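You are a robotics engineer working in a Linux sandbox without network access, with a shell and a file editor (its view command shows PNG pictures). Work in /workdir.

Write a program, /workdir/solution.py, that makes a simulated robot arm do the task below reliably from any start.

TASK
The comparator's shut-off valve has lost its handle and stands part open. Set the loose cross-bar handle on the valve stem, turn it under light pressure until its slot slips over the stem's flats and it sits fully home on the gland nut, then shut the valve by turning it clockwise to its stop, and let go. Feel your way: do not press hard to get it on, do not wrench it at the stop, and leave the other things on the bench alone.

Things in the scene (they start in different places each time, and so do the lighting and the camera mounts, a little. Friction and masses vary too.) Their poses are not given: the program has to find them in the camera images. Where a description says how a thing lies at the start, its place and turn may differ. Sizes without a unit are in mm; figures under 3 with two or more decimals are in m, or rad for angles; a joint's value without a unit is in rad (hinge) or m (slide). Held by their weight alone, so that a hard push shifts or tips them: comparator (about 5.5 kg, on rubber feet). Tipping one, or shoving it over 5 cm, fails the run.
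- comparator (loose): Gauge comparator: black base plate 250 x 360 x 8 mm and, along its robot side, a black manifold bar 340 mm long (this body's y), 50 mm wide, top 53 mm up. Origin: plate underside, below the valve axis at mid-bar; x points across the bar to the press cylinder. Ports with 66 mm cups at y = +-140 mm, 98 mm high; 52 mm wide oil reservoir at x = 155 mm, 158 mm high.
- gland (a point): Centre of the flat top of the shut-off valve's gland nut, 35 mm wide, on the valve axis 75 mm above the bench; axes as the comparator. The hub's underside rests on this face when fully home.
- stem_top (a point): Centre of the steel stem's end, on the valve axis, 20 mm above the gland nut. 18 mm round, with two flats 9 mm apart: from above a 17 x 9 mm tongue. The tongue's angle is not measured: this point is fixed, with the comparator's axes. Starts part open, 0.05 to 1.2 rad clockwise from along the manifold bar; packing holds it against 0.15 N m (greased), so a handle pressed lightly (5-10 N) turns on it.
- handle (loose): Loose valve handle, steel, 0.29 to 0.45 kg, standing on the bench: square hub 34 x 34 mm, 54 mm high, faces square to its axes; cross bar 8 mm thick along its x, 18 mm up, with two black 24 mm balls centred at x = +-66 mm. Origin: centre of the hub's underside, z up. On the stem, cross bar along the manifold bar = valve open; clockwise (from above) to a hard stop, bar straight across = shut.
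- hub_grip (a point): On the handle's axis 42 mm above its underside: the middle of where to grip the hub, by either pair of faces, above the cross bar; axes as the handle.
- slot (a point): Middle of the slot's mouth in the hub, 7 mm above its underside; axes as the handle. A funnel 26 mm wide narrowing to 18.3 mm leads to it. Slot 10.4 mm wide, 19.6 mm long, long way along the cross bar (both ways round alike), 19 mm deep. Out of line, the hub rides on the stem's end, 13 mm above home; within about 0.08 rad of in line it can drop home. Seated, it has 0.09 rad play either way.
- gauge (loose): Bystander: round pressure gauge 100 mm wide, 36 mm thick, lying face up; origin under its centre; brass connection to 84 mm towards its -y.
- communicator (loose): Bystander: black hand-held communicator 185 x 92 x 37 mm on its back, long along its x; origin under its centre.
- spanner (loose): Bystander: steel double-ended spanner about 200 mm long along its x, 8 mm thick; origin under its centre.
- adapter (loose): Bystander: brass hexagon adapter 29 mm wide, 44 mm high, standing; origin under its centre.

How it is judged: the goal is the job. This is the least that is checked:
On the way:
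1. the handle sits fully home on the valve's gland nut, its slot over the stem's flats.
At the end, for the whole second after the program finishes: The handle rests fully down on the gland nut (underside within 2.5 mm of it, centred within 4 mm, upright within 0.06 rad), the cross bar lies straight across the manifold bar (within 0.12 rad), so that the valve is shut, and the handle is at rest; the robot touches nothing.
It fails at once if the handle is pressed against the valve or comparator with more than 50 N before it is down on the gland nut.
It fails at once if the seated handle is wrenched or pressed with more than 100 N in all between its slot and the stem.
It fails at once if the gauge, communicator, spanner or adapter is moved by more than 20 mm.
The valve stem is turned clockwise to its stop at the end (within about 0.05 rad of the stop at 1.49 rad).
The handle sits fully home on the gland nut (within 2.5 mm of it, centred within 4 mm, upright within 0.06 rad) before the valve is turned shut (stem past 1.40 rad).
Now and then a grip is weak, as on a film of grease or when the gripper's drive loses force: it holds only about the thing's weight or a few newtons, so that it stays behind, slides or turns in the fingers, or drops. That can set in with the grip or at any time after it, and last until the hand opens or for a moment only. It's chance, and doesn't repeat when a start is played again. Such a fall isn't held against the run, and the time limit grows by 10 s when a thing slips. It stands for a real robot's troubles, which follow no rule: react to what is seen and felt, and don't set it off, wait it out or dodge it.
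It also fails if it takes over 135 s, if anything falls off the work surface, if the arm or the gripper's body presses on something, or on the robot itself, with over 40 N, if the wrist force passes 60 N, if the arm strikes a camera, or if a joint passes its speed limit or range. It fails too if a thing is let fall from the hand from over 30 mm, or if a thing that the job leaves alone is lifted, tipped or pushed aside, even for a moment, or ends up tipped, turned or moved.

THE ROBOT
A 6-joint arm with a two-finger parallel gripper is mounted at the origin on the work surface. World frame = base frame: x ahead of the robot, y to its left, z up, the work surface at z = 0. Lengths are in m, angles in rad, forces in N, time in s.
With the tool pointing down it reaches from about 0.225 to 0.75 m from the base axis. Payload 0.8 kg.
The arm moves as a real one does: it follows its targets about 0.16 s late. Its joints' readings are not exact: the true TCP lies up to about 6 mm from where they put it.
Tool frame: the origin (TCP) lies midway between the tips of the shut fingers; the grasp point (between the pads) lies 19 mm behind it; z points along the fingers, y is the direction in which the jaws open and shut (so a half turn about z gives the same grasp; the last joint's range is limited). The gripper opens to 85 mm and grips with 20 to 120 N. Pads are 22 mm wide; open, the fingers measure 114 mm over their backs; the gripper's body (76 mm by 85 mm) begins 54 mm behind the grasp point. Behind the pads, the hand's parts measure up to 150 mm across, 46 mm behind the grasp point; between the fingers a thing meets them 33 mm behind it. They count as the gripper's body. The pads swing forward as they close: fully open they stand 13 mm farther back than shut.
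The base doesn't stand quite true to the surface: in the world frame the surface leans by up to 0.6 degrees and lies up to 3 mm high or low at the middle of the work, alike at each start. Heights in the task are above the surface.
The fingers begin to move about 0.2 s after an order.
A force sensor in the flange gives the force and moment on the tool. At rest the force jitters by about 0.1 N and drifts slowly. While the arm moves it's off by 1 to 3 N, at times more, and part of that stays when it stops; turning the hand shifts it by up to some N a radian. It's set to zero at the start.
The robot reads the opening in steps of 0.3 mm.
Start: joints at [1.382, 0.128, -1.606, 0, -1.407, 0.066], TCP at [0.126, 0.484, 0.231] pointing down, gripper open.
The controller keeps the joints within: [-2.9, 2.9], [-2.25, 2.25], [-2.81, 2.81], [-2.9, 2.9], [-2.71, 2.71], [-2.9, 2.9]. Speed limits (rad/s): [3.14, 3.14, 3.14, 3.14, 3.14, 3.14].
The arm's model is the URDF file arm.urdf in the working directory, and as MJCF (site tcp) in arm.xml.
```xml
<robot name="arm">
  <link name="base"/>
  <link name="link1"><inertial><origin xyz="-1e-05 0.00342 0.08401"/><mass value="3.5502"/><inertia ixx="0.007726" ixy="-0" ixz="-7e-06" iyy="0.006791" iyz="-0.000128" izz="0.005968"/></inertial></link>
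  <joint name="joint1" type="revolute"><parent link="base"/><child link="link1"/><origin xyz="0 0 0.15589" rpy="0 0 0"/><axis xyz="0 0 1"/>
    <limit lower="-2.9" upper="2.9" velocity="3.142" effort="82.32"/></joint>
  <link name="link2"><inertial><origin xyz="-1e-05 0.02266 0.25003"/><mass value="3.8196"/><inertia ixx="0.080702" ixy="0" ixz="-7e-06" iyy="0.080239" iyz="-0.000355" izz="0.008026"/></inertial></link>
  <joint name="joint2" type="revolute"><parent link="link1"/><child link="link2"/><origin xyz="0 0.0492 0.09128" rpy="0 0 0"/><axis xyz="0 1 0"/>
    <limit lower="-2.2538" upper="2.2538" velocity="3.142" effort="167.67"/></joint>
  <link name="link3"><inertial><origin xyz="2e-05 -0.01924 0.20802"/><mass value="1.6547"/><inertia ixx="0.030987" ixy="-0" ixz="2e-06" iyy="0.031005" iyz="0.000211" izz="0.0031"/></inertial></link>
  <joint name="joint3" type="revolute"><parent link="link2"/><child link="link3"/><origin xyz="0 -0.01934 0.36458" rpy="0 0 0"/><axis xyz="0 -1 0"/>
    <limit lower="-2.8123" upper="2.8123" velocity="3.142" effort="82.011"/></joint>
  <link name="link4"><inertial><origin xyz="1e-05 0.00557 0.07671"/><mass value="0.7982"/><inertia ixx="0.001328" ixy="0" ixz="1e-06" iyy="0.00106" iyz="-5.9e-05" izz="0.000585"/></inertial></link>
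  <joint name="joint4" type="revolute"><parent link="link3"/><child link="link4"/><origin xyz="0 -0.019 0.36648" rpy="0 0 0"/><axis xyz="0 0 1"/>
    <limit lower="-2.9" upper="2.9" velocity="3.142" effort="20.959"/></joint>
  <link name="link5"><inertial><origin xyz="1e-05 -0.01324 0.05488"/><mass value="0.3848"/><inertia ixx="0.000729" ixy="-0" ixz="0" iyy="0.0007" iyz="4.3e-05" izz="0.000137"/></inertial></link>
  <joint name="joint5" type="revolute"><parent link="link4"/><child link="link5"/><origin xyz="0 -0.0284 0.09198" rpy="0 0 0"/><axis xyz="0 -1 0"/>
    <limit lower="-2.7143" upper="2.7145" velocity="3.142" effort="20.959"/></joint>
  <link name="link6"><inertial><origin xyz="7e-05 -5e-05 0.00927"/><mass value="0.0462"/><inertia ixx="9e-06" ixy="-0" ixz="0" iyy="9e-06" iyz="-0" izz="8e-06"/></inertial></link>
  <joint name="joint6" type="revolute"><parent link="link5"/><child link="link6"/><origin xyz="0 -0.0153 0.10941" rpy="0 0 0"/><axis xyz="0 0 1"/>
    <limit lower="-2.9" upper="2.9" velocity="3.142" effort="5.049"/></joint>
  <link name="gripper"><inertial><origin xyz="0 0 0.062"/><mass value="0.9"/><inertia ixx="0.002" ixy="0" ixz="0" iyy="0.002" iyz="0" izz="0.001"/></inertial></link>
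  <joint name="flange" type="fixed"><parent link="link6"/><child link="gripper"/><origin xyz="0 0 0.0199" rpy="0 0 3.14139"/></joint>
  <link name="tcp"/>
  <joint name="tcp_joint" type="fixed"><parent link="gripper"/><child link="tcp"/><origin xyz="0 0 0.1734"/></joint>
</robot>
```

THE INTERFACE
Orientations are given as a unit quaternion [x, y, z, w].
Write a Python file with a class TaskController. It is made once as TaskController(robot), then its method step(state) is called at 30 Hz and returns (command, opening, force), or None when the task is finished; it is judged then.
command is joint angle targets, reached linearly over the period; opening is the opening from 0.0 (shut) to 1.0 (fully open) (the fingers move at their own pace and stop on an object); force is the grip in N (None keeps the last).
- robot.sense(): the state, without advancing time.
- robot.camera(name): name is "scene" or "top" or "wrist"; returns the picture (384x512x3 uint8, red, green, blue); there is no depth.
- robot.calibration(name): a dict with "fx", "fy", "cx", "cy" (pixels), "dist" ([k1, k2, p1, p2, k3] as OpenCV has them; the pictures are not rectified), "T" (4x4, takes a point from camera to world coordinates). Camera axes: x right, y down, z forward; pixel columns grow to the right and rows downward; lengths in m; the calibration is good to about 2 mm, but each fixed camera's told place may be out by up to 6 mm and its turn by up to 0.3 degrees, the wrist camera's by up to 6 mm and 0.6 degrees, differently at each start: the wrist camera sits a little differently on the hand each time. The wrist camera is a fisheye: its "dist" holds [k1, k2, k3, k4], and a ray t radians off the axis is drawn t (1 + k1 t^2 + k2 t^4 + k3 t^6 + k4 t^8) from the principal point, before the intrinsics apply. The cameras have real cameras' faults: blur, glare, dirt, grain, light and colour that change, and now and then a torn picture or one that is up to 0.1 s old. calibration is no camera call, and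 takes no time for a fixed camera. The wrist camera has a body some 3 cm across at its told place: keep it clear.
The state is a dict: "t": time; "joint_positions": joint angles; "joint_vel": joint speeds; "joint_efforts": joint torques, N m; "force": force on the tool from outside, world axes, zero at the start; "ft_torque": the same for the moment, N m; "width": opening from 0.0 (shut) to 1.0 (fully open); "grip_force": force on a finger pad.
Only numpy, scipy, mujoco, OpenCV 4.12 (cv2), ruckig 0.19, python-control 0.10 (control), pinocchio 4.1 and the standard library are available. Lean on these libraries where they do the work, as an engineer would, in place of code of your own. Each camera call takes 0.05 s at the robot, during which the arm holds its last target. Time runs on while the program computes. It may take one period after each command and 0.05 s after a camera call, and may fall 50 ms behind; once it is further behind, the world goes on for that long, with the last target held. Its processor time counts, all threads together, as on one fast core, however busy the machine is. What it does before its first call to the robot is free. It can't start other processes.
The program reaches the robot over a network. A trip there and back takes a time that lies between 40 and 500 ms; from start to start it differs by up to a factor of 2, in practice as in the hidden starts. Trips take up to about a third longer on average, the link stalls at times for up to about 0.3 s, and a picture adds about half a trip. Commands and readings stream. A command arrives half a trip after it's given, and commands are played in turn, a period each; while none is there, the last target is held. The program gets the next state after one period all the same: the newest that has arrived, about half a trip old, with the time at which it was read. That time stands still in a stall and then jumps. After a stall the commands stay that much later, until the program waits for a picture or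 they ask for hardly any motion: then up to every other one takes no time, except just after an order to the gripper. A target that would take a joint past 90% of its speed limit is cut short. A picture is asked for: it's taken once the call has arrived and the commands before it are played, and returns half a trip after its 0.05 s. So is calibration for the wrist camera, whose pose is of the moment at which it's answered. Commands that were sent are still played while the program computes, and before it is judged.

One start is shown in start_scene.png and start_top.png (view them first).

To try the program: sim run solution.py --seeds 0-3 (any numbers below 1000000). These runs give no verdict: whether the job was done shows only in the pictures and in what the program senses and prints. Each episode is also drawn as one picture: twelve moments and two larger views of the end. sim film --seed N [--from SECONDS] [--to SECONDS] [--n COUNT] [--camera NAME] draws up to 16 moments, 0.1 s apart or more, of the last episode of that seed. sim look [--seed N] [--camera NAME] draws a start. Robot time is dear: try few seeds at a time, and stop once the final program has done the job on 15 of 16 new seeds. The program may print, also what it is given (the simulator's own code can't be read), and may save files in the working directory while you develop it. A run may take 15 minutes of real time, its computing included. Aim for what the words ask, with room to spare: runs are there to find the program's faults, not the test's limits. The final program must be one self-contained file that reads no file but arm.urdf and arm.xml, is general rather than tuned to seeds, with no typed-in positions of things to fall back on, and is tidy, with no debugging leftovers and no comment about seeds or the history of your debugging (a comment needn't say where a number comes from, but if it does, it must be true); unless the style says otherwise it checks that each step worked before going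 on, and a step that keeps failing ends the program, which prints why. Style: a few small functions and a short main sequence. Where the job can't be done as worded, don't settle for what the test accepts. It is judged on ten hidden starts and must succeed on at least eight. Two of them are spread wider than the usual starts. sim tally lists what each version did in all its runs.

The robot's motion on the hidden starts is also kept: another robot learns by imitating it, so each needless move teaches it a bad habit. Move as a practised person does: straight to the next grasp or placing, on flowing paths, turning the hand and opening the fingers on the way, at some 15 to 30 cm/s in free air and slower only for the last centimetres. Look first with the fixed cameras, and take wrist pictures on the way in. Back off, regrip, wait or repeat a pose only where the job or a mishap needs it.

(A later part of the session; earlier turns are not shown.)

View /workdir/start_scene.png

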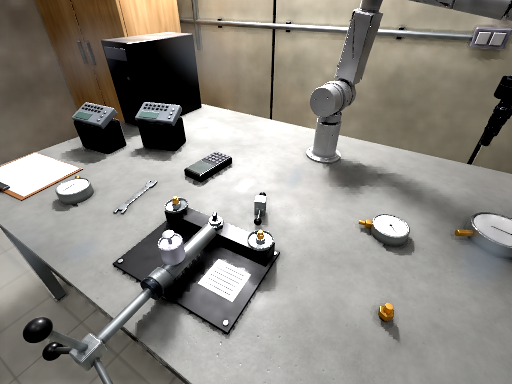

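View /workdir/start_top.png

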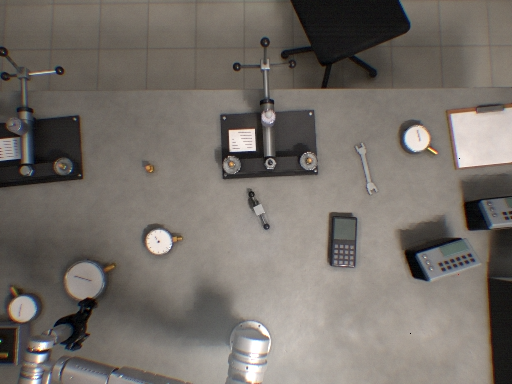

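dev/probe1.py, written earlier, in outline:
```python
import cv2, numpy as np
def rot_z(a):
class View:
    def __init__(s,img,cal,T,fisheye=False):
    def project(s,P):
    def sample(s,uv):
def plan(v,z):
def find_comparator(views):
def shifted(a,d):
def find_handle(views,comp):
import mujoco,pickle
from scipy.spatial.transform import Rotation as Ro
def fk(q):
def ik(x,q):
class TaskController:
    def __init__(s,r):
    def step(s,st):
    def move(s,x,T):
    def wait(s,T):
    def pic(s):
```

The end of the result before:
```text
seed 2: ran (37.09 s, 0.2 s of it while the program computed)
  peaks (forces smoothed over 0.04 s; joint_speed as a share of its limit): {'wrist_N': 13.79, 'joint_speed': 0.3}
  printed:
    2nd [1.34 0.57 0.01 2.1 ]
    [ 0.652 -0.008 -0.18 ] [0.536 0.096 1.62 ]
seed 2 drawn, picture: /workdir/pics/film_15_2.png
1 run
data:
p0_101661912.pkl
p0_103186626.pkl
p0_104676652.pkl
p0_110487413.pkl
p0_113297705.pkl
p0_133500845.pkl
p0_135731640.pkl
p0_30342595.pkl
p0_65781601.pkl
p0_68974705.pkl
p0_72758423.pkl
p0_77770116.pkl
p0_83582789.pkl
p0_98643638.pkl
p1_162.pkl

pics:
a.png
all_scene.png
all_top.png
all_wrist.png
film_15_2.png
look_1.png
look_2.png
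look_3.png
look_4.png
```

```bash
cd /workdir; cat > dev/v3.py <<'E'
import sys; sys.path.insert(0,'dev')
from probe1 import *
np.set_printoptions(precision=3,suppress=True,linewidth=200)
log,pics=pickle.load(open('data/p1_162.pkl','rb'))
im=[cv2.resize(p[0],None,fx=1.5,fy=1.5,interpolation=cv2.INTER_CUBIC) for p in pics]; im.append(im[0]*0)
cv2.imwrite('pics/a.png',np.vstack([np.hstack(im[i:i+3]) for i in (0,3,6)])[...,::-1])
for i,(tag,x,q,st) in enumerate(log):
    if i%(8 if tag in('','lift') else 4)==0:
        T=fk(st['joint_positions']); print(i,tag,'%.2f'%st['t'],x*1000,(T[:3,3]-x[:3])*1000,'%.3f'%(np.arctan2(T[1,0],T[0,0])-x[3]),st['force'].round(1),st['ft_torque'],'%.3f %.1f'%(st['width'],st['grip_force']))
E
python3 dev/v3.py; python3 -c "import matplotlib"
```

View /workdir/pics/a.png

View /workdir/pics/film_15_2.png

```text
0  0.00 [ 125.994  483.854  231.057 1315.95 ] [-0.01   0.009  0.003] 0.000 [0. 0. 0.] [-0.     0.002  0.001] 1.001 0.0
8  1.29 [ 131.855  478.309  229.469 1297.841] [-5.854  5.552  1.616] 0.018 [-0.1 -0.   0.2] [-0.004 -0.013 -0.007] 1.001 0.0
16  1.56 [ 158.97   452.659  222.124 1214.066] [-32.906  31.182   8.947] 0.102 [-0.1  0.1 -0.5] [-0.008  0.01  -0.005] 1.001 0.0
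24  1.80 [ 212.037  402.459  207.751 1050.113] [-79.08   74.923  21.427] 0.244 [-0.7  0.   0.2] [0.025 0.017 0.001] 1.001 0.0
32  2.08 [285.306 333.149 187.904 823.742] [-121.286  115.142   32.992] 0.375 [-0.5  0.2  0. ] [ 0.002  0.006 -0.006] 1.001 0.0
40  2.35 [366.661 256.19  165.868 572.391] [-147.668  140.855   40.463] 0.459 [-0.5  0.6  0.2] [ 0.019  0.016 -0.005] 1.001 0.0
48  2.62 [441.69  185.215 145.545 340.583] [-148.856  142.606   41.033] 0.463 [-0.9 -0.1  0.2] [ 0.01   0.008 -0.02 ] 1.001 0.0
56  2.88 [497.766 132.169 130.356 167.332] [-125.224  119.181   34.337] 0.387 [-2.1 -0.1 -0.4] [ 0.004  0.    -0.013] 1.001 0.0
64  3.12 [528.121 103.453 122.134  73.546] [-91.073  86.156  25.006] 0.279 [-0.8 -0.7  0. ] [-0.024 -0.017 -0.02 ] 1.001 0.0
72  3.42 [535.925  96.071 120.02   49.434] [-37.165  33.857  10.044] 0.111 [-1.3 -1.5 -0.1] [-0.019 -0.025 -0.03 ] 1.001 0.0
80  3.68 [536.     96.    120.     49.204] [-8.532  7.082  2.22 ] 0.024 [-1.9 -2.2  0.5] [-0.021 -0.038 -0.025] 1.001 0.0
88  4.73 [536.     96.    114.602  49.204] [0.002 0.016 5.4  ] -0.000 [-1.2 -0.6  0.9] [-0.011  0.003 -0.012] 1.001 0.0
96  4.97 [536.     96.     85.398  49.204] [ 0.023 -0.017 34.581] -0.000 [-1.5 -0.9  0.5] [-0.002 -0.004 -0.015] 1.001 0.0
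104  5.27 [536.     96.     80.     49.204] [ 0.885  0.207 26.665] 0.000 [-1.3 -1.2  0.4] [-0.006 -0.015 -0.028] 1.001 0.0
112  6.38 [536.     96.     79.756  49.204] [ 0.023 -0.013  0.281] -0.000 [-1.6 -1.   0.5] [ 0.006 -0.003 -0.019] 1.001 0.0
120  6.64 [536.     96.     63.362  49.204] [ 0.009 -0.009 16.639] -0.000 [-1.6 -1.1  0.7] [-0.003 -0.017 -0.027] 1.001 0.0
128  6.92 [536.     96.     36.969  49.204] [ 0.184  0.032 40.801] 0.000 [-1.5 -1.   1. ] [ 0.011 -0.005 -0.017] 1.001 0.0
136 close 7.17 [536.     96.     32.     49.204] [ 0.096  0.006 26.391] 0.000 [-1.5 -0.6  0.3] [-0.012 -0.004 -0.038] 1.001 0.0
140 close 7.30 [536.     96.     32.     49.204] [-0.253 -0.069 13.58 ] -0.000 [-1.3 -1.2  0.2] [ 0.008 -0.012 -0.023] 1.001 0.0
144 close 7.45 [536.     96.     32.     49.204] [-0.416 -0.138  3.421] 0.000 [-1.8 -1.2 -0.4] [ 0.016 -0.018 -0.039] 1.001 0.0
148 close 7.58 [536.     96.     32.     49.204] [-0.147 -0.061  0.815] 0.000 [-1.7 -1.2  0.1] [-0.008 -0.001 -0.042] 1.001 0.0
152 close 7.72 [536.     96.     32.     49.204] [0.186 0.022 0.491] 0.000 [-1.6 -1.1 -0.2] [ 0.024 -0.006 -0.007] 0.911 0.0
156 close 7.86 [536.     96.     32.     49.204] [ 0.156 -0.015  0.296] -0.000 [-2.1 -1.3  0.3] [ 0.016  0.005 -0.011] 0.677 0.0
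160 close 7.99 [536.     96.     32.     49.204] [ 0.233 -0.486  0.233] 0.000 [-2.2 -3.5  2. ] [-0.467  0.027 -0.006] 0.440 1.1
164 close 8.12 [536.     96.     32.     49.204] [ 0.506 -0.287  0.446] -0.000 [-1.6 -0.6  6.7] [ 0.04   0.054 -0.013] 0.391 44.4
168 close 8.22 [536.     96.     32.     49.204] [ 0.512 -0.291  0.446] -0.000 [-2.  -1.1  6.4] [ 0.015  0.046 -0.013] 0.391 44.4
172 close 8.38 [536.     96.     32.     49.204] [ 0.532 -0.295  0.463] -0.000 [-2.3 -1.2  6.8] [ 0.019  0.042 -0.019] 0.391 44.4
176 close 8.52 [536.     96.     32.     49.204] [ 0.494 -0.288  0.426] -0.000 [-1.7 -1.1  6.4] [ 0.038  0.047 -0.004] 0.391 44.4
180 close 8.66 [536.     96.     32.     49.204] [ 0.507 -0.276  0.443] -0.000 [-1.9 -1.   6.5] [ 0.029  0.056 -0.023] 0.391 44.4
184 close 8.78 [536.     96.     32.     49.204] [ 0.505 -0.289  0.444] -0.000 [-1.9 -0.8  6.3] [ 0.015  0.04  -0.013] 0.391 44.4
188 close 8.88 [536.     96.     32.     49.204] [ 0.504 -0.297  0.45 ] -0.000 [-1.7 -1.   6.2] [ 0.008  0.056 -0.004] 0.391 44.4
192 lift 9.85 [536.     96.     34.267  49.204] [ 0.487 -0.303 -1.848] -0.000 [-1.9 -1.2  6.6] [ 0.034  0.056 -0.028] 0.391 44.4
200 lift 10.07 [536.     96.     69.458  49.204] [  0.492  -0.292 -37.035] -0.000 [-2.  -1.3  6.4] [ 0.011  0.037 -0.017] 0.391 44.4
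208 lift 10.38 [536.     96.    125.235  49.204] [ -1.772  -0.613 -90.633] -0.001 [-2.3 -1.2 -5.2] [-0.003 -0.032 -0.025] 0.391 43.2
216 lift 10.62 [536.     96.    149.684  49.204] [ -0.685  -0.352 -81.892] -0.001 [-1.2 -0.7 -5.2] [ 0.016 -0.064 -0.02 ] 0.391 43.2
224 lift 10.90 [536.     96.    150.     49.204] [  0.154  -0.157 -25.645] -0.001 [-1.3 -1.2 -2.8] [ 0.003 -0.037 -0.012] 0.391 43.3
232 lift 12.03 [537.226  93.993 150.     44.271] [-1.256  2.079 -0.039] 0.005 [-1.5 -1.2 -4.5] [ 0.014 -0.038 -0.027] 0.391 43.3
240 lift 12.28 [550.394  72.437 150.     -8.709] [-14.424  23.628  -0.029] 0.058 [-1.7 -1.4 -4.4] [-0.002 -0.04  -0.017] 0.391 43.3
248 lift 12.55 [ 573.223   35.067  150.    -100.554] [-34.562  57.609   0.913] 0.141 [-2.1 -1.  -4.6] [ 0.041 -0.001 -0.034] 0.391 43.3
256 lift 12.82 [ 589.908    7.754  150.    -167.682] [-36.4    60.143   0.224] 0.147 [-2.2  0.1 -3.9] [ 0.034 -0.024 -0.016] 0.391 43.3
264 lift 13.07 [ 592.969    2.742  150.    -180.   ] [-18.801  30.739  -0.085] 0.076 [-1.8 -1.4 -3.9] [-0.021 -0.064 -0.029] 0.391 43.3
272 lift 13.34 [ 592.969    2.742  150.    -180.   ] [-3.604  5.726 -0.119] 0.015 [-1.7 -1.4 -4.7] [-0.047 -0.08  -0.053] 0.391 43.3
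280 lift 14.47 [ 595.225    2.331  150.    -180.   ] [-2.257  0.416  0.017] 0.000 [-2.1 -0.3 -4.4] [-0.006 -0.049 -0.035] 0.391 43.3
288 lift 14.72 [ 604.678    0.611  150.    -180.   ] [-11.653   2.134   0.016] 0.000 [-1.4 -0.6 -4.8] [ 0.005 -0.023 -0.025] 0.391 43.3
296 lift 15.04 [ 616.29    -1.502  150.    -180.   ] [-19.291   3.515   0.042] -0.000 [-2.7 -0.8 -4. ] [-0.022 -0.018 -0.044] 0.391 43.3
304 lift 15.30 [ 622.144   -2.567  150.    -180.   ] [-15.489   2.818  -0.018] -0.000 [-2.3 -0.5 -4.2] [-0.004 -0.034 -0.034] 0.391 43.3
312 lift 15.57 [ 622.485   -2.629  150.    -180.   ] [-5.354  0.969 -0.102] -0.000 [-2.5 -0.2 -3.8] [-0.016 -0.055 -0.05 ] 0.391 43.3
320 lift 16.59 [ 622.635   -2.656  150.    -180.   ] [-0.156  0.032  0.027] -0.000 [-2.2 -0.6 -4. ] [ 0.005 -0.042 -0.039] 0.391 43.3
328 lift 16.79 [ 627.517   -3.545  150.    -180.   ] [-5.041  0.932  0.006] 0.000 [-2.1 -0.7 -4.2] [ 0.005 -0.045 -0.026] 0.391 43.3
336 lift 17.15 [ 638.776   -5.594  150.    -180.   ] [-16.052   2.985  -0.014] 0.000 [-2.6 -0.3 -4.3] [-0.018 -0.041 -0.044] 0.391 43.3
344 lift 17.42 [ 648.945   -7.444  150.    -180.   ] [-22.62    4.119   0.084] 0.000 [-2.5 -0.7 -4.5] [-0.004 -0.022 -0.018] 0.391 43.3
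352 lift 17.68 [ 651.994   -7.999  150.    -180.   ] [-15.473   2.814  -0.05 ] -0.000 [-2.6 -0.9 -4.7] [-0.003 -0.039 -0.041] 0.391 43.3
360 lift 17.95 [ 652.   -8.  150. -180.] [-4.878  0.873 -0.116] -0.000 [-2.5 -1.2 -4.3] [-0.003 -0.061 -0.044] 0.391 43.3
368 lift 18.97 [ 652.      -8.     151.065 -180.   ] [-0.007  0.002 -1.04 ] 0.000 [-2.1 -0.2 -4. ] [-0.01  -0.054 -0.04 ] 0.391 43.3
376 lift 19.32 [ 652.      -8.     158.953 -180.   ] [-0.006  0.008 -8.962] -0.000 [-2.  -0.3 -3.6] [-0.026 -0.031 -0.036] 0.391 43.3
384 lift 19.59 [ 652.      -8.     171.047 -180.   ] [ -0.117  -0.006 -20.299] -0.000 [-3.1 -0.9 -4.3] [-0.003 -0.036 -0.032] 0.391 43.3
392 lift 19.86 [ 652.      -8.     178.935 -180.   ] [ -0.092   0.006 -20.66 ] -0.000 [-2.5 -1.3 -5.2] [ 0.015 -0.045 -0.012] 0.391 43.3
400 lift 20.12 [ 652.   -8.  180. -180.] [ 0.086 -0.005 -9.511] -0.000 [-1.9 -1.1 -4.8] [ 0.008 -0.032 -0.032] 0.391 43.3
408 lift 20.39 [ 651.976   -7.979  179.994 -179.953] [ 0.095 -0.009 -1.643] -0.000 [-2.1 -0.7 -4.8] [-0.004 -0.042 -0.023] 0.391 43.3
416 lift 21.51 [ 639.992    2.766  176.895 -156.274] [ 12.014 -10.754   3.106] -0.024 [-2.1 -0.8 -5. ] [ 0.018 -0.057 -0.028] 0.391 43.3
424 lift 21.78 [600.029  38.594 166.559 -77.311] [ 51.706 -46.584  13.946] -0.102 [-1.8 -1.4 -4.4] [-0.021 -0.079 -0.019] 0.391 43.3
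432 lift 22.05 [555.779  78.267 155.115  10.123] [ 80.553 -72.92   20.917] -0.160 [-0.5 -2.2 -3.9] [-0.053 -0.102 -0.027] 0.391 43.2
440 lift 22.27 [536.59   95.471 150.153  48.038] [ 67.009 -60.104  17.779] -0.133 [-2.  -2.  -3.3] [-0.016 -0.067 -0.027] 0.391 43.2
448 lift 22.57 [536.     96.    145.918  49.204] [ 20.655 -18.448  10.228] -0.041 [-1.9 -1.3 -4.7] [ 0.062  0.022 -0.026] 0.391 43.2
456 lift 22.83 [536.     96.    106.706  49.204] [ 2.016 -1.701 44.3  ] -0.004 [-2.6 -0.6 -4.6] [ 0.059 -0.015 -0.028] 0.391 43.2
464 lift 23.08 [536.     96.     53.754  49.204] [ 0.892 -0.363 93.121] -0.001 [-1.5 -0.9 -3.5] [ 0.002 -0.048 -0.028] 0.391 43.2
472 lift 23.34 [536.     96.     35.04   49.204] [ 0.554 -0.135 77.808] -0.000 [-1.4 -1.  -3.4] [-0.008 -0.021 -0.03 ] 0.391 43.2
480 lift 23.62 [536.     96.     35.     49.204] [-0.252 -0.307 23.043] -0.000 [-1.4 -0.7 -4.8] [ 0.006 -0.029 -0.021] 0.391 43.2
488 lift 23.91 [536.     96.     35.     49.204] [-0.07  -0.138  1.537] -0.000 [-1.8 -0.9 -3.7] [-0.015 -0.051 -0.034] 0.391 43.2
496 lift 24.17 [536.     96.     35.     49.204] [0.284 0.099 0.578] 0.000 [-1.3 -0.8 -3.9] [-0.008 -0.03  -0.025] 0.391 43.2
504 press 24.42 [536.     96.     34.967  49.204] [0.076 0.026 0.169] 0.000 [-1.6 -1.3 -3.7] [-0.005 -0.033 -0.023] 0.391 43.2
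508 press 24.57 [536.     96.     34.833  49.204] [0.029 0.031 0.217] 0.000 [-1.5 -0.8 -3.6] [-0.01  -0.045 -0.012] 0.391 43.2
512 press 24.72 [536.     96.     34.7    49.204] [0.016 0.012 0.328] 0.000 [-1.4 -1.1 -3.7] [ 0.008 -0.038 -0.024] 0.391 43.2
516 press 24.82 [536.     96.     34.567  49.204] [-0.008  0.018  0.435] 0.000 [-1.5 -1.2 -3.8] [-0.015 -0.03  -0.011] 0.391 43.2
520 press 24.97 [536.     96.     34.433  49.204] [0.017 0.005 0.493] 0.000 [-1.6 -1.  -3.7] [ 0.008 -0.032 -0.033] 0.391 43.2
524 press 25.06 [536.     96.     34.3    49.204] [0.006 0.02  0.551] 0.000 [-1.4 -1.3 -3.8] [ 0.014 -0.03  -0.013] 0.391 43.2
528 press 25.23 [536.     96.     34.167  49.204] [-0.008  0.046  0.491] 0.000 [-1.4 -1.1 -3.8] [-0.011 -0.035 -0.009] 0.391 43.2
532 press 25.38 [536.     96.     34.033  49.204] [-0.018  0.017  0.506] 0.000 [-1.5 -1.1 -4.3] [-0.007 -0.043 -0.013] 0.391 43.2
536 press 25.48 [536.     96.     33.9    49.204] [0.02  0.038 0.531] 0.000 [-1.7 -1.1 -4.1] [ 0.002 -0.046 -0.026] 0.391 43.2
540 press 25.65 [536.     96.     33.767  49.204] [-0.007  0.012  0.471] 0.000 [-1.8 -1.1 -4. ] [ 0.003 -0.046 -0.029] 0.391 43.2
544 press 25.78 [536.     96.     33.633  49.204] [0.004 0.013 0.482] 0.000 [-1.4 -0.8 -3.9] [ 0.004 -0.038 -0.007] 0.391 43.2
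548 press 25.90 [536.     96.     33.5    49.204] [-0.017  0.02   0.508] 0.000 [-1.4 -1.5 -4. ] [ 0.01  -0.037 -0.03 ] 0.391 43.2
552 press 26.05 [536.     96.     33.367  49.204] [-0.001  0.023  0.497] 0.000 [-1.1 -1.1 -3.6] [-0.014 -0.041 -0.032] 0.391 43.2
556 press 26.18 [536.     96.     33.233  49.204] [ 0.    -0.004  0.497] 0.000 [-1.5 -1.5 -3.9] [ 0.002 -0.034 -0.027] 0.391 43.2
560 press 26.27 [536.     96.     33.1    49.204] [-0.002  0.03   0.557] 0.000 [-1.6 -1.2 -4.1] [-0.02  -0.028 -0.026] 0.391 43.2
564 press 26.37 [536.     96.     32.967  49.204] [-0.001  0.006  0.592] 0.000 [-1.7 -1.5 -4.4] [ 0.002 -0.052 -0.044] 0.391 43.2
568 press 26.58 [536.     96.     32.833  49.204] [-0.009  0.017  0.47 ] 0.000 [-1.9 -1.8 -4. ] [ 0.008 -0.04  -0.028] 0.391 43.2
572 press 26.65 [536.     96.     32.7    49.204] [-0.015  0.011  0.537] 0.000 [-1.7 -1.8 -4.1] [ 0.006 -0.031 -0.041] 0.391 43.2
576 press 26.81 [536.     96.     32.567  49.204] [0.005 0.037 0.597] 0.000 [-2.3 -1.8 -3.7] [-0.006 -0.04  -0.031] 0.391 43.2
580 press 26.96 [536.     96.     32.433  49.204] [-0.009  0.027  0.518] 0.000 [-2.3 -1.6 -4. ] [ 0.013 -0.023 -0.021] 0.391 43.2
584 press 27.11 [536.     96.     32.3    49.204] [-0.001  0.03   0.499] 0.000 [-2.  -1.9 -4.2] [ 0.004 -0.04  -0.036] 0.391 43.2
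588 press 27.25 [536.     96.     32.167  49.204] [ 0.016 -0.012  0.496] 0.000 [-1.7 -1.7 -3.5] [-0.002 -0.031 -0.016] 0.391 43.2
592 press 27.37 [536.     96.     32.033  49.204] [0.027 0.007 0.591] 0.000 [-2.4 -1.4 -2.8] [-0.015  0.008 -0.012] 0.391 43.3
596 press 27.50 [536.     96.     31.9    49.204] [0.054 0.002 0.704] 0.000 [-2.3 -1.8 -2.2] [-0.041  0.061 -0.026] 0.391 43.4
600 press 27.62 [536.     96.     31.767  49.204] [0.075 0.027 0.782] 0.000 [-2.6 -2.2 -0.8] [-0.086  0.144 -0.025] 0.391 43.6
604 press 27.77 [536.     96.     31.633  49.204] [0.138 0.031 0.901] 0.000 [-3.1 -2.2  1.2] [-0.123  0.242 -0.018] 0.391 43.9
608 press 27.91 [536.     96.     31.5    49.204] [0.167 0.039 0.993] 0.000 [-3.7 -2.4  3.7] [-0.185  0.359 -0.024] 0.391 44.1
612 press 28.04 [536.     96.     31.367  49.204] [0.224 0.026 1.098] 0.000 [-3.9 -2.7  4.9] [-0.196  0.485 -0.03 ] 0.391 44.3
616 press 28.16 [536.     96.     31.233  49.204] [0.25  0.004 1.187] 0.000 [-4.6 -2.6  6. ] [-0.18   0.583 -0.018] 0.391 44.5
620 press 28.31 [536.     96.     31.1    49.204] [0.278 0.008 1.322] 0.000 [-4.9 -2.5  7.5] [-0.215  0.634 -0.022] 0.391 44.6
624 press 28.43 [536.     96.     30.967  49.204] [0.292 0.013 1.451] 0.000 [-4.8 -2.5  8. ] [-0.211  0.675 -0.011] 0.391 44.7
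628 hold 28.55 [536.     96.     30.967  49.204] [0.307 0.009 1.434] 0.000 [-5.2 -2.5  9. ] [-0.207  0.709 -0.014] 0.391 44.7
632 hold 28.69 [536.     96.     30.967  49.204] [0.311 0.013 1.411] 0.000 [-5.1 -2.6  9.5] [-0.225  0.766 -0.022] 0.391 44.8
636 hold 28.83 [536.     96.     30.967  49.204] [ 0.327 -0.003  1.402] 0.000 [-5.2 -2.5 10.6] [-0.216  0.829 -0.011] 0.391 44.9
640 hold 28.96 [536.     96.     30.967  49.204] [ 0.351 -0.023  1.417] 0.000 [-5.7 -2.7 11. ] [-0.211  0.851 -0.014] 0.391 44.9
644 hold 29.08 [536.     96.     30.967  49.204] [0.351 0.017 1.41 ] 0.000 [-5.5 -2.9 11.3] [-0.213  0.863 -0.028] 0.391 44.9
648 hold 29.25 [536.     96.     30.967  49.204] [0.352 0.016 1.42 ] 0.000 [-5.6 -2.5 10.6] [-0.224  0.86  -0.017] 0.391 44.9
652 hold 29.38 [536.     96.     30.967  49.204] [ 0.354 -0.021  1.409] 0.000 [-5.8 -2.9 10.7] [-0.232  0.874 -0.037] 0.391 44.9
656 hold 29.49 [536.     96.     30.967  49.204] [ 0.35  -0.007  1.416] 0.000 [-5.3 -2.4 10.7] [-0.214  0.872 -0.016] 0.391 44.9
660 hold 29.65 [536.     96.     30.967  49.204] [ 0.367 -0.01   1.406] 0.000 [-5.3 -2.9 11.4] [-0.235  0.863 -0.019] 0.391 44.9
664 hold 29.77 [536.     96.     30.967  49.204] [0.372 0.007 1.42 ] 0.000 [-5.7 -2.4 10.7] [-0.235  0.852 -0.012] 0.391 44.9
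668 hold 29.90 [536.     96.     30.967  49.204] [ 0.353 -0.008  1.399] 0.000 [-5.4 -2.6 10.9] [-0.223  0.866 -0.019] 0.391 44.9
672 side 30.03 [536.005  96.     30.967  49.204] [0.351 0.008 1.405] 0.000 [-5.6 -2.5 10.9] [-0.247  0.865 -0.   ] 0.391 44.9
676 side 30.18 [536.059  96.     30.967  49.204] [0.291 0.012 1.409] 0.000 [-5.5 -2.3 11.1] [-0.229  0.858 -0.013] 0.391 44.9
680 side 30.30 [536.195  96.     30.967  49.204] [ 0.161 -0.012  1.413] 0.000 [-5.2 -2.2 10.9] [-0.231  0.858 -0.012] 0.391 44.9
684 side 30.44 [536.42   96.     30.967  49.204] [-0.07   0.003  1.415] 0.000 [-5.7 -2.8 10.9] [-0.221  0.852 -0.013] 0.391 44.9
688 side 30.56 [536.713  96.     30.967  49.204] [-0.355  0.003  1.42 ] 0.000 [-5.5 -2.7 11. ] [-0.238  0.864 -0.011] 0.391 44.9
692 side 30.63 [537.042  96.     30.967  49.204] [-0.679  0.005  1.404] 0.000 [-6.2 -2.5 11.5] [-0.227  0.882 -0.028] 0.391 45.0
696 side 30.63 [537.365  96.     30.967  49.204] [-1.003  0.005  1.404] 0.000 [-6.2 -2.5 11.5] [-0.227  0.882 -0.028] 0.391 45.0
700 side 30.98 [537.644  96.     30.967  49.204] [-1.037  0.021  1.377] 0.000 [-6.6 -2.8 13.3] [-0.234  1.022 -0.005] 0.391 45.1
704 side 31.11 [537.847  96.     30.967  49.204] [-1.175  0.031  1.394] 0.000 [-6.3 -2.9 13.3] [-0.254  1.082 -0.035] 0.391 45.2
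708 side 31.23 [537.962  96.     30.967  49.204] [-1.108  0.079  1.39 ] 0.000 [-6.3 -2.5 12.8] [-0.241  1.055 -0.023] 0.391 45.1
712 side 31.38 [537.998  96.     30.967  49.204] [-0.764  0.176  1.37 ] 0.000 [-6.2 -2.6 13.3] [-0.241  1.029 -0.006] 0.391 45.2
716 side 31.51 [538.     96.     30.967  49.204] [-0.367  0.282  1.437] 0.000 [-6.2 -2.3 13. ] [-0.25   1.015 -0.012] 0.391 45.2
720 side 31.62 [538.     96.     30.967  49.204] [-0.171  0.314  1.394] 0.000 [-6.7 -2.3 13. ] [-0.275  1.054 -0.018] 0.391 45.2
724 side 31.77 [538.     96.     30.967  49.204] [0.154 0.397 1.386] 0.001 [-6.  -2.2 12.5] [-0.249  1.011 -0.035] 0.391 45.2
728 side 31.87 [538.     96.     30.967  49.204] [0.244 0.424 1.391] 0.001 [-6.5 -2.  13. ] [-0.257  1.05  -0.017] 0.391 45.2
732 twist 32.04 [538.     96.     30.967  48.936] [0.255 0.432 1.384] 0.001 [-6.6 -2.2 13.1] [-0.257  1.047 -0.019] 0.391 45.2
736 twist 32.16 [538.     96.     30.967  46.263] [0.247 0.419 1.391] 0.004 [-6.3 -2.  13. ] [-0.25   1.063 -0.026] 0.391 45.2
740 twist 32.27 [538.     96.     30.967  39.429] [0.241 0.428 1.375] 0.010 [-6.6 -2.1 12.7] [-0.277  1.058 -0.033] 0.391 45.2
744 twist 32.43 [538.     96.     30.967  28.216] [0.246 0.43  1.408] 0.022 [-7.  -2.  12.9] [-0.258  1.056 -0.018] 0.391 45.2
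748 twist 32.56 [538.     96.     30.967  13.553] [0.232 0.418 1.385] 0.036 [-6.4 -2.1 12.7] [-0.253  1.042 -0.017] 0.391 45.2
752 twist 32.65 [538.     96.     30.967  -2.879] [0.267 0.417 1.398] 0.050 [-6.6 -2.3 12.6] [-0.23   0.965 -0.007] 0.391 45.2
756 twist 32.83 [538.     96.     30.967 -19.052] [0.347 0.449 1.401] 0.059 [-5.7 -2.2 12.2] [-0.202  0.823 -0.001] 0.391 45.2
760 twist 32.98 [538.     96.     30.967 -32.988] [0.426 0.449 1.429] 0.063 [-5.4 -1.5 11.1] [-0.166  0.645  0.018] 0.391 45.1
764 twist 33.12 [538.     96.     30.967 -43.155] [0.544 0.493 1.436] 0.058 [-4.8 -1.7 10.6] [-0.143  0.558 -0.003] 0.391 45.1
768 twist 33.25 [538.     96.     30.967 -48.875] [0.665 0.504 1.429] 0.048 [-4.3 -2.7 10.4] [-0.152  0.477 -0.001] 0.391 45.1
772 twist 33.38 [538.     96.     30.967 -50.714] [0.773 0.514 1.451] 0.035 [-4.2 -2.  10. ] [-0.137  0.416  0.016] 0.391 45.0
776 twist 33.49 [538.     96.     30.967 -50.796] [0.841 0.527 1.441] 0.023 [-3.8 -1.7  9.9] [-0.142  0.382  0.011] 0.391 45.0
780 twist 33.64 [538.     96.     30.967 -50.796] [0.928 0.541 1.469] 0.011 [-3.4 -1.4 10. ] [-0.141  0.342  0.003] 0.391 45.0
784 twist 33.77 [538.     96.     30.967 -50.796] [0.931 0.533 1.447] 0.005 [-3.3 -1.6 10.3] [-0.141  0.313  0.019] 0.391 45.0
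788 twist 33.86 [538.     96.     30.967 -50.796] [0.957 0.528 1.471] 0.003 [-3.6 -1.9 10.1] [-0.151  0.315  0.021] 0.391 45.0
792 open 34.04 [538.     96.     30.967 -50.796] [0.983 0.531 1.473] 0.002 [-3.1 -1.9  9.9] [-0.142  0.328  0.011] 0.391 45.0
796 open 34.14 [538.     96.     30.967 -50.796] [0.98  0.558 1.474] 0.002 [-3.3 -2.   9.9] [-0.144  0.316  0.028] 0.391 45.0
800 open 34.32 [538.     96.     30.967 -50.796] [0.95  0.548 1.44 ] 0.002 [-3.3 -2.   9.9] [-0.129  0.321  0.019] 0.391 45.0
804 open 34.40 [538.     96.     30.967 -50.796] [0.953 0.558 1.451] 0.002 [-3.2 -1.9  9.8] [-0.129  0.32   0.031] 0.391 45.0
808 open 34.57 [538.     96.     30.967 -50.796] [0.876 0.59  0.601] 0.001 [-2.  -0.7 -0.1] [ 0.02  -0.008 -0.024] 0.502 0.0
812 open 34.70 [538.     96.     30.967 -50.796] [ 0.424  0.432 -0.214] 0.001 [-2.2 -1.  -0.4] [ 0.002 -0.018 -0.027] 0.733 0.0
816 open 34.81 [538.     96.     30.967 -50.796] [ 0.357  0.381 -0.246] 0.001 [-1.9 -1.3  0.1] [ 0.005 -0.011 -0.046] 0.907 0.0
820 open 34.98 [538.     96.     30.967 -50.796] [ 0.137  0.172 -0.255] 0.000 [-2.2 -1.   0.3] [ 0.014 -0.01  -0.042] 1.001 0.0
824 open 35.09 [538.     96.     30.967 -50.796] [ 0.049  0.053 -0.271] 0.000 [-2.  -1.1  0.2] [-0.017 -0.009 -0.013] 1.001 0.0
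828 open 35.25 [538.     96.     30.967 -50.796] [-0.093 -0.028 -0.337] 0.000 [-2.1 -0.9 -0.2] [-0.005 -0.018 -0.029] 1.001 0.0
832 open 35.38 [538.     96.     30.967 -50.796] [-0.128 -0.055 -0.355] -0.000 [-1.9 -0.9  0.1] [ 0.009 -0.017 -0.02 ] 1.001 0.0
```

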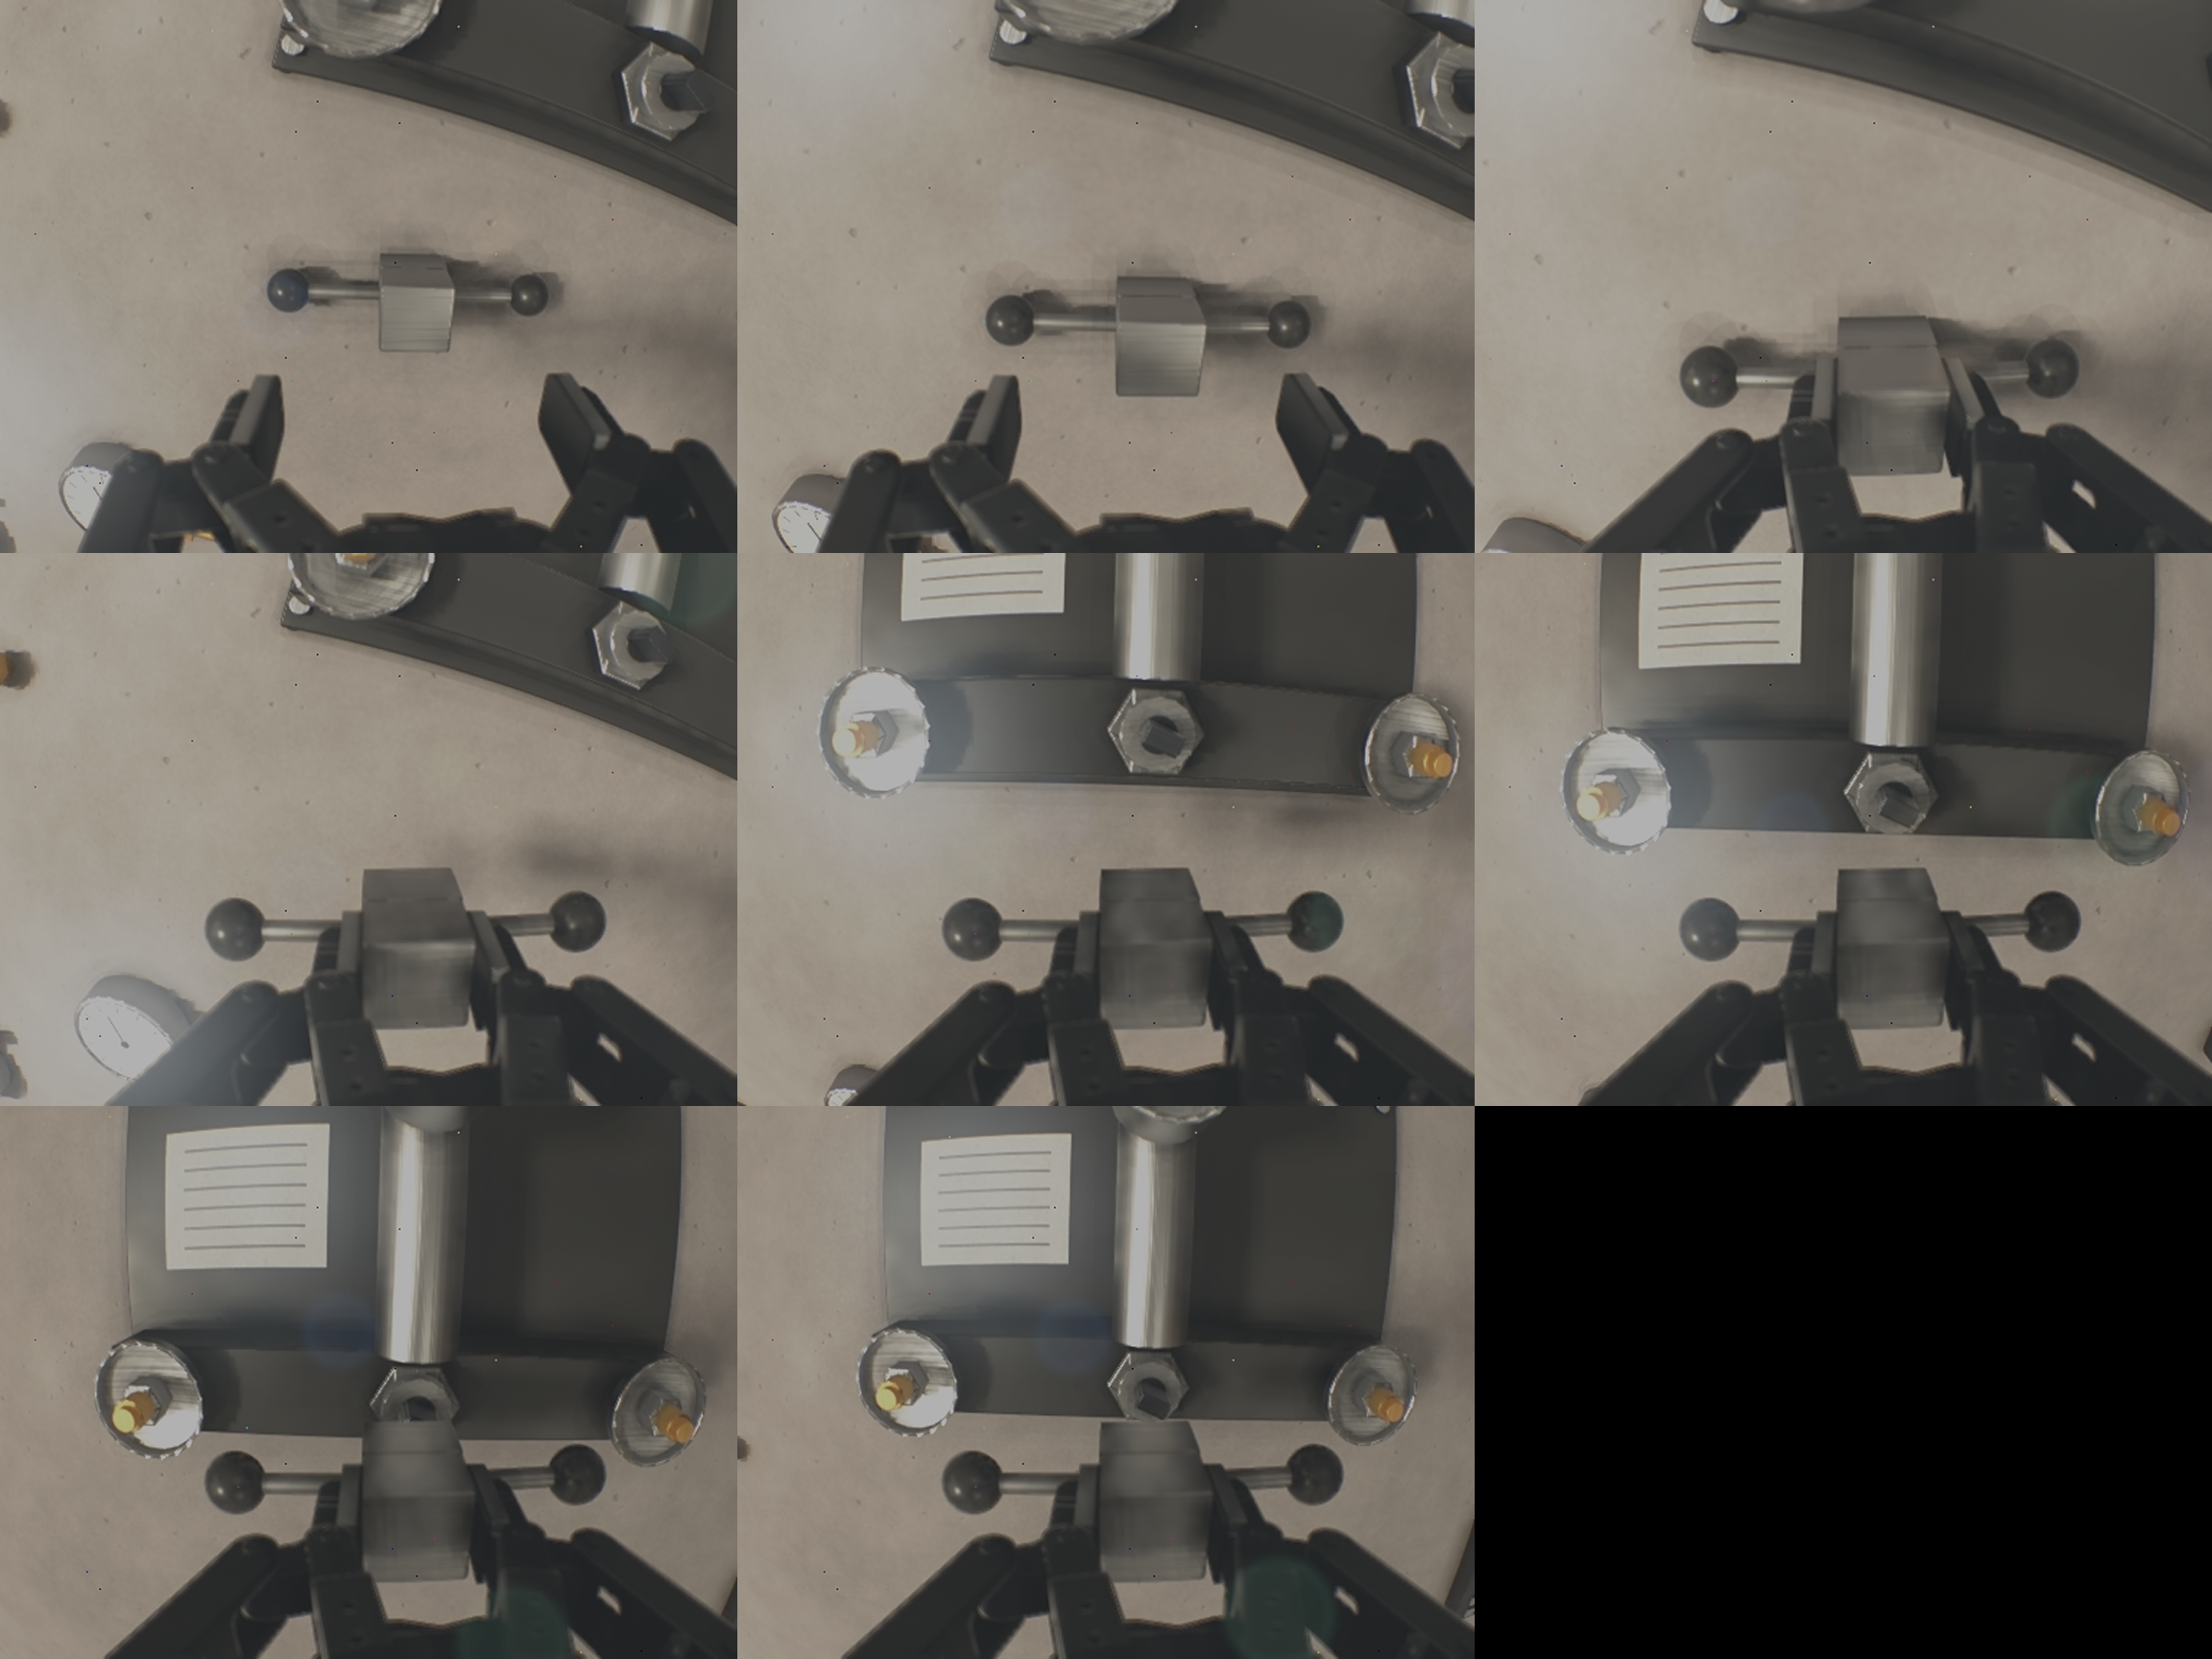

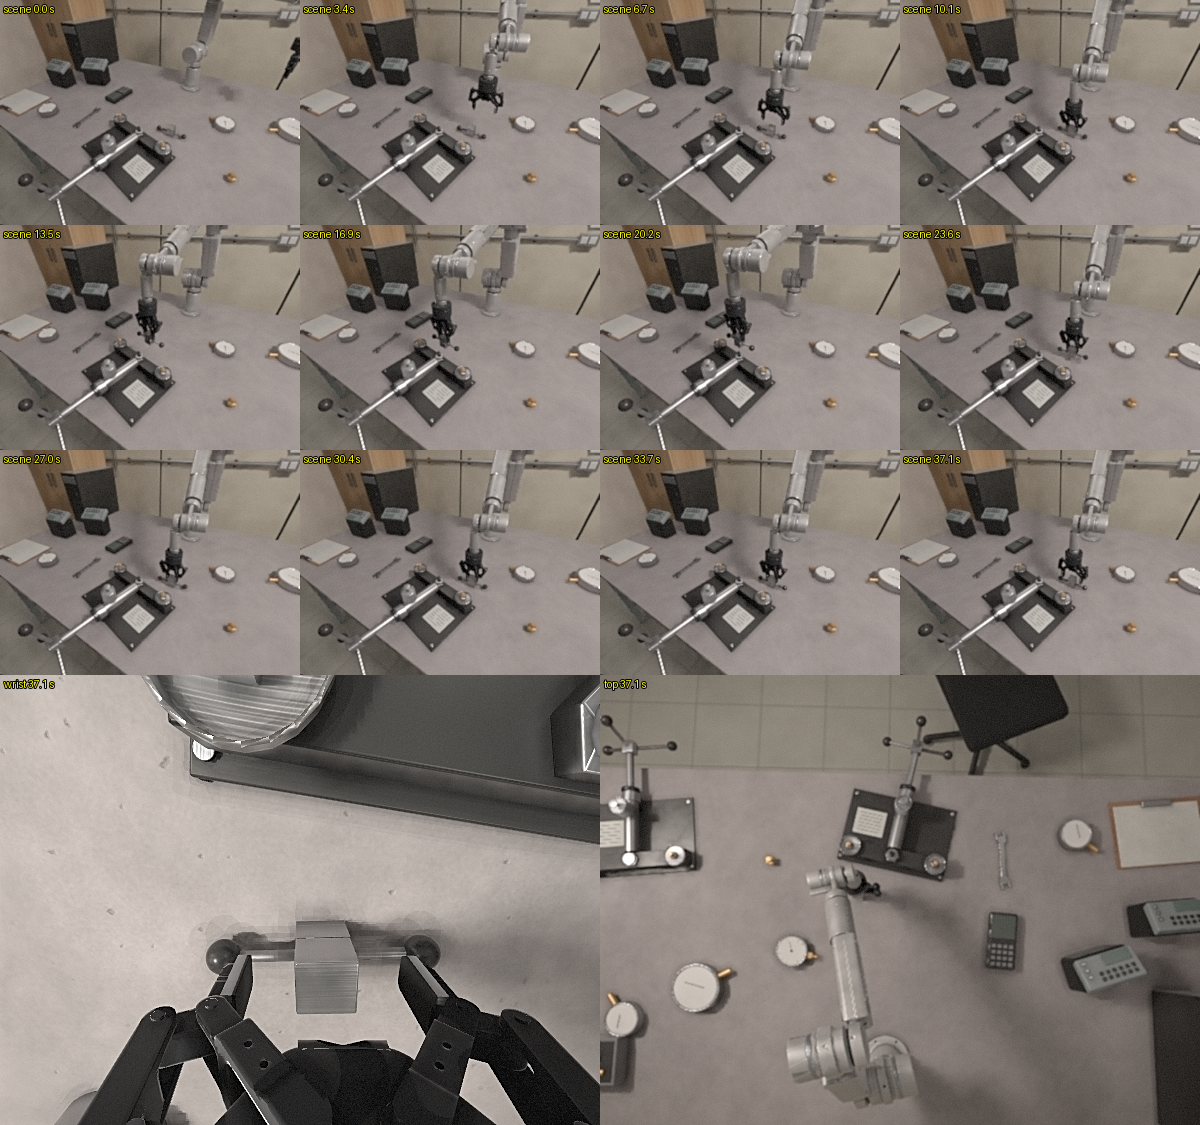

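```bash
cd /workdir; cat > dev/v4.py <<'E'
import sys; sys.path.insert(0,'dev')
from probe1 import *
log,pics=pickle.load(open('data/p1_162.pkl','rb'))
def crop(i,u,v): return cv2.resize(pics[i][0][v-55:v+55,u-55:u+55],None,fx=5,fy=5,interpolation=cv2.INTER_CUBIC)
cv2.imwrite('pics/a.png',np.vstack([np.hstack([crop(4,95,125),crop(4,290,125),crop(4,457,138)]),np.hstack([crop(7,118,195),crop(7,285,195),crop(7,440,202)]),np.hstack([crop(1,180,290),crop(1,390,290),crop(4,290,270)])])[...,::-1])
E
python3 dev/v4.py
```

View /workdir/pics/a.png

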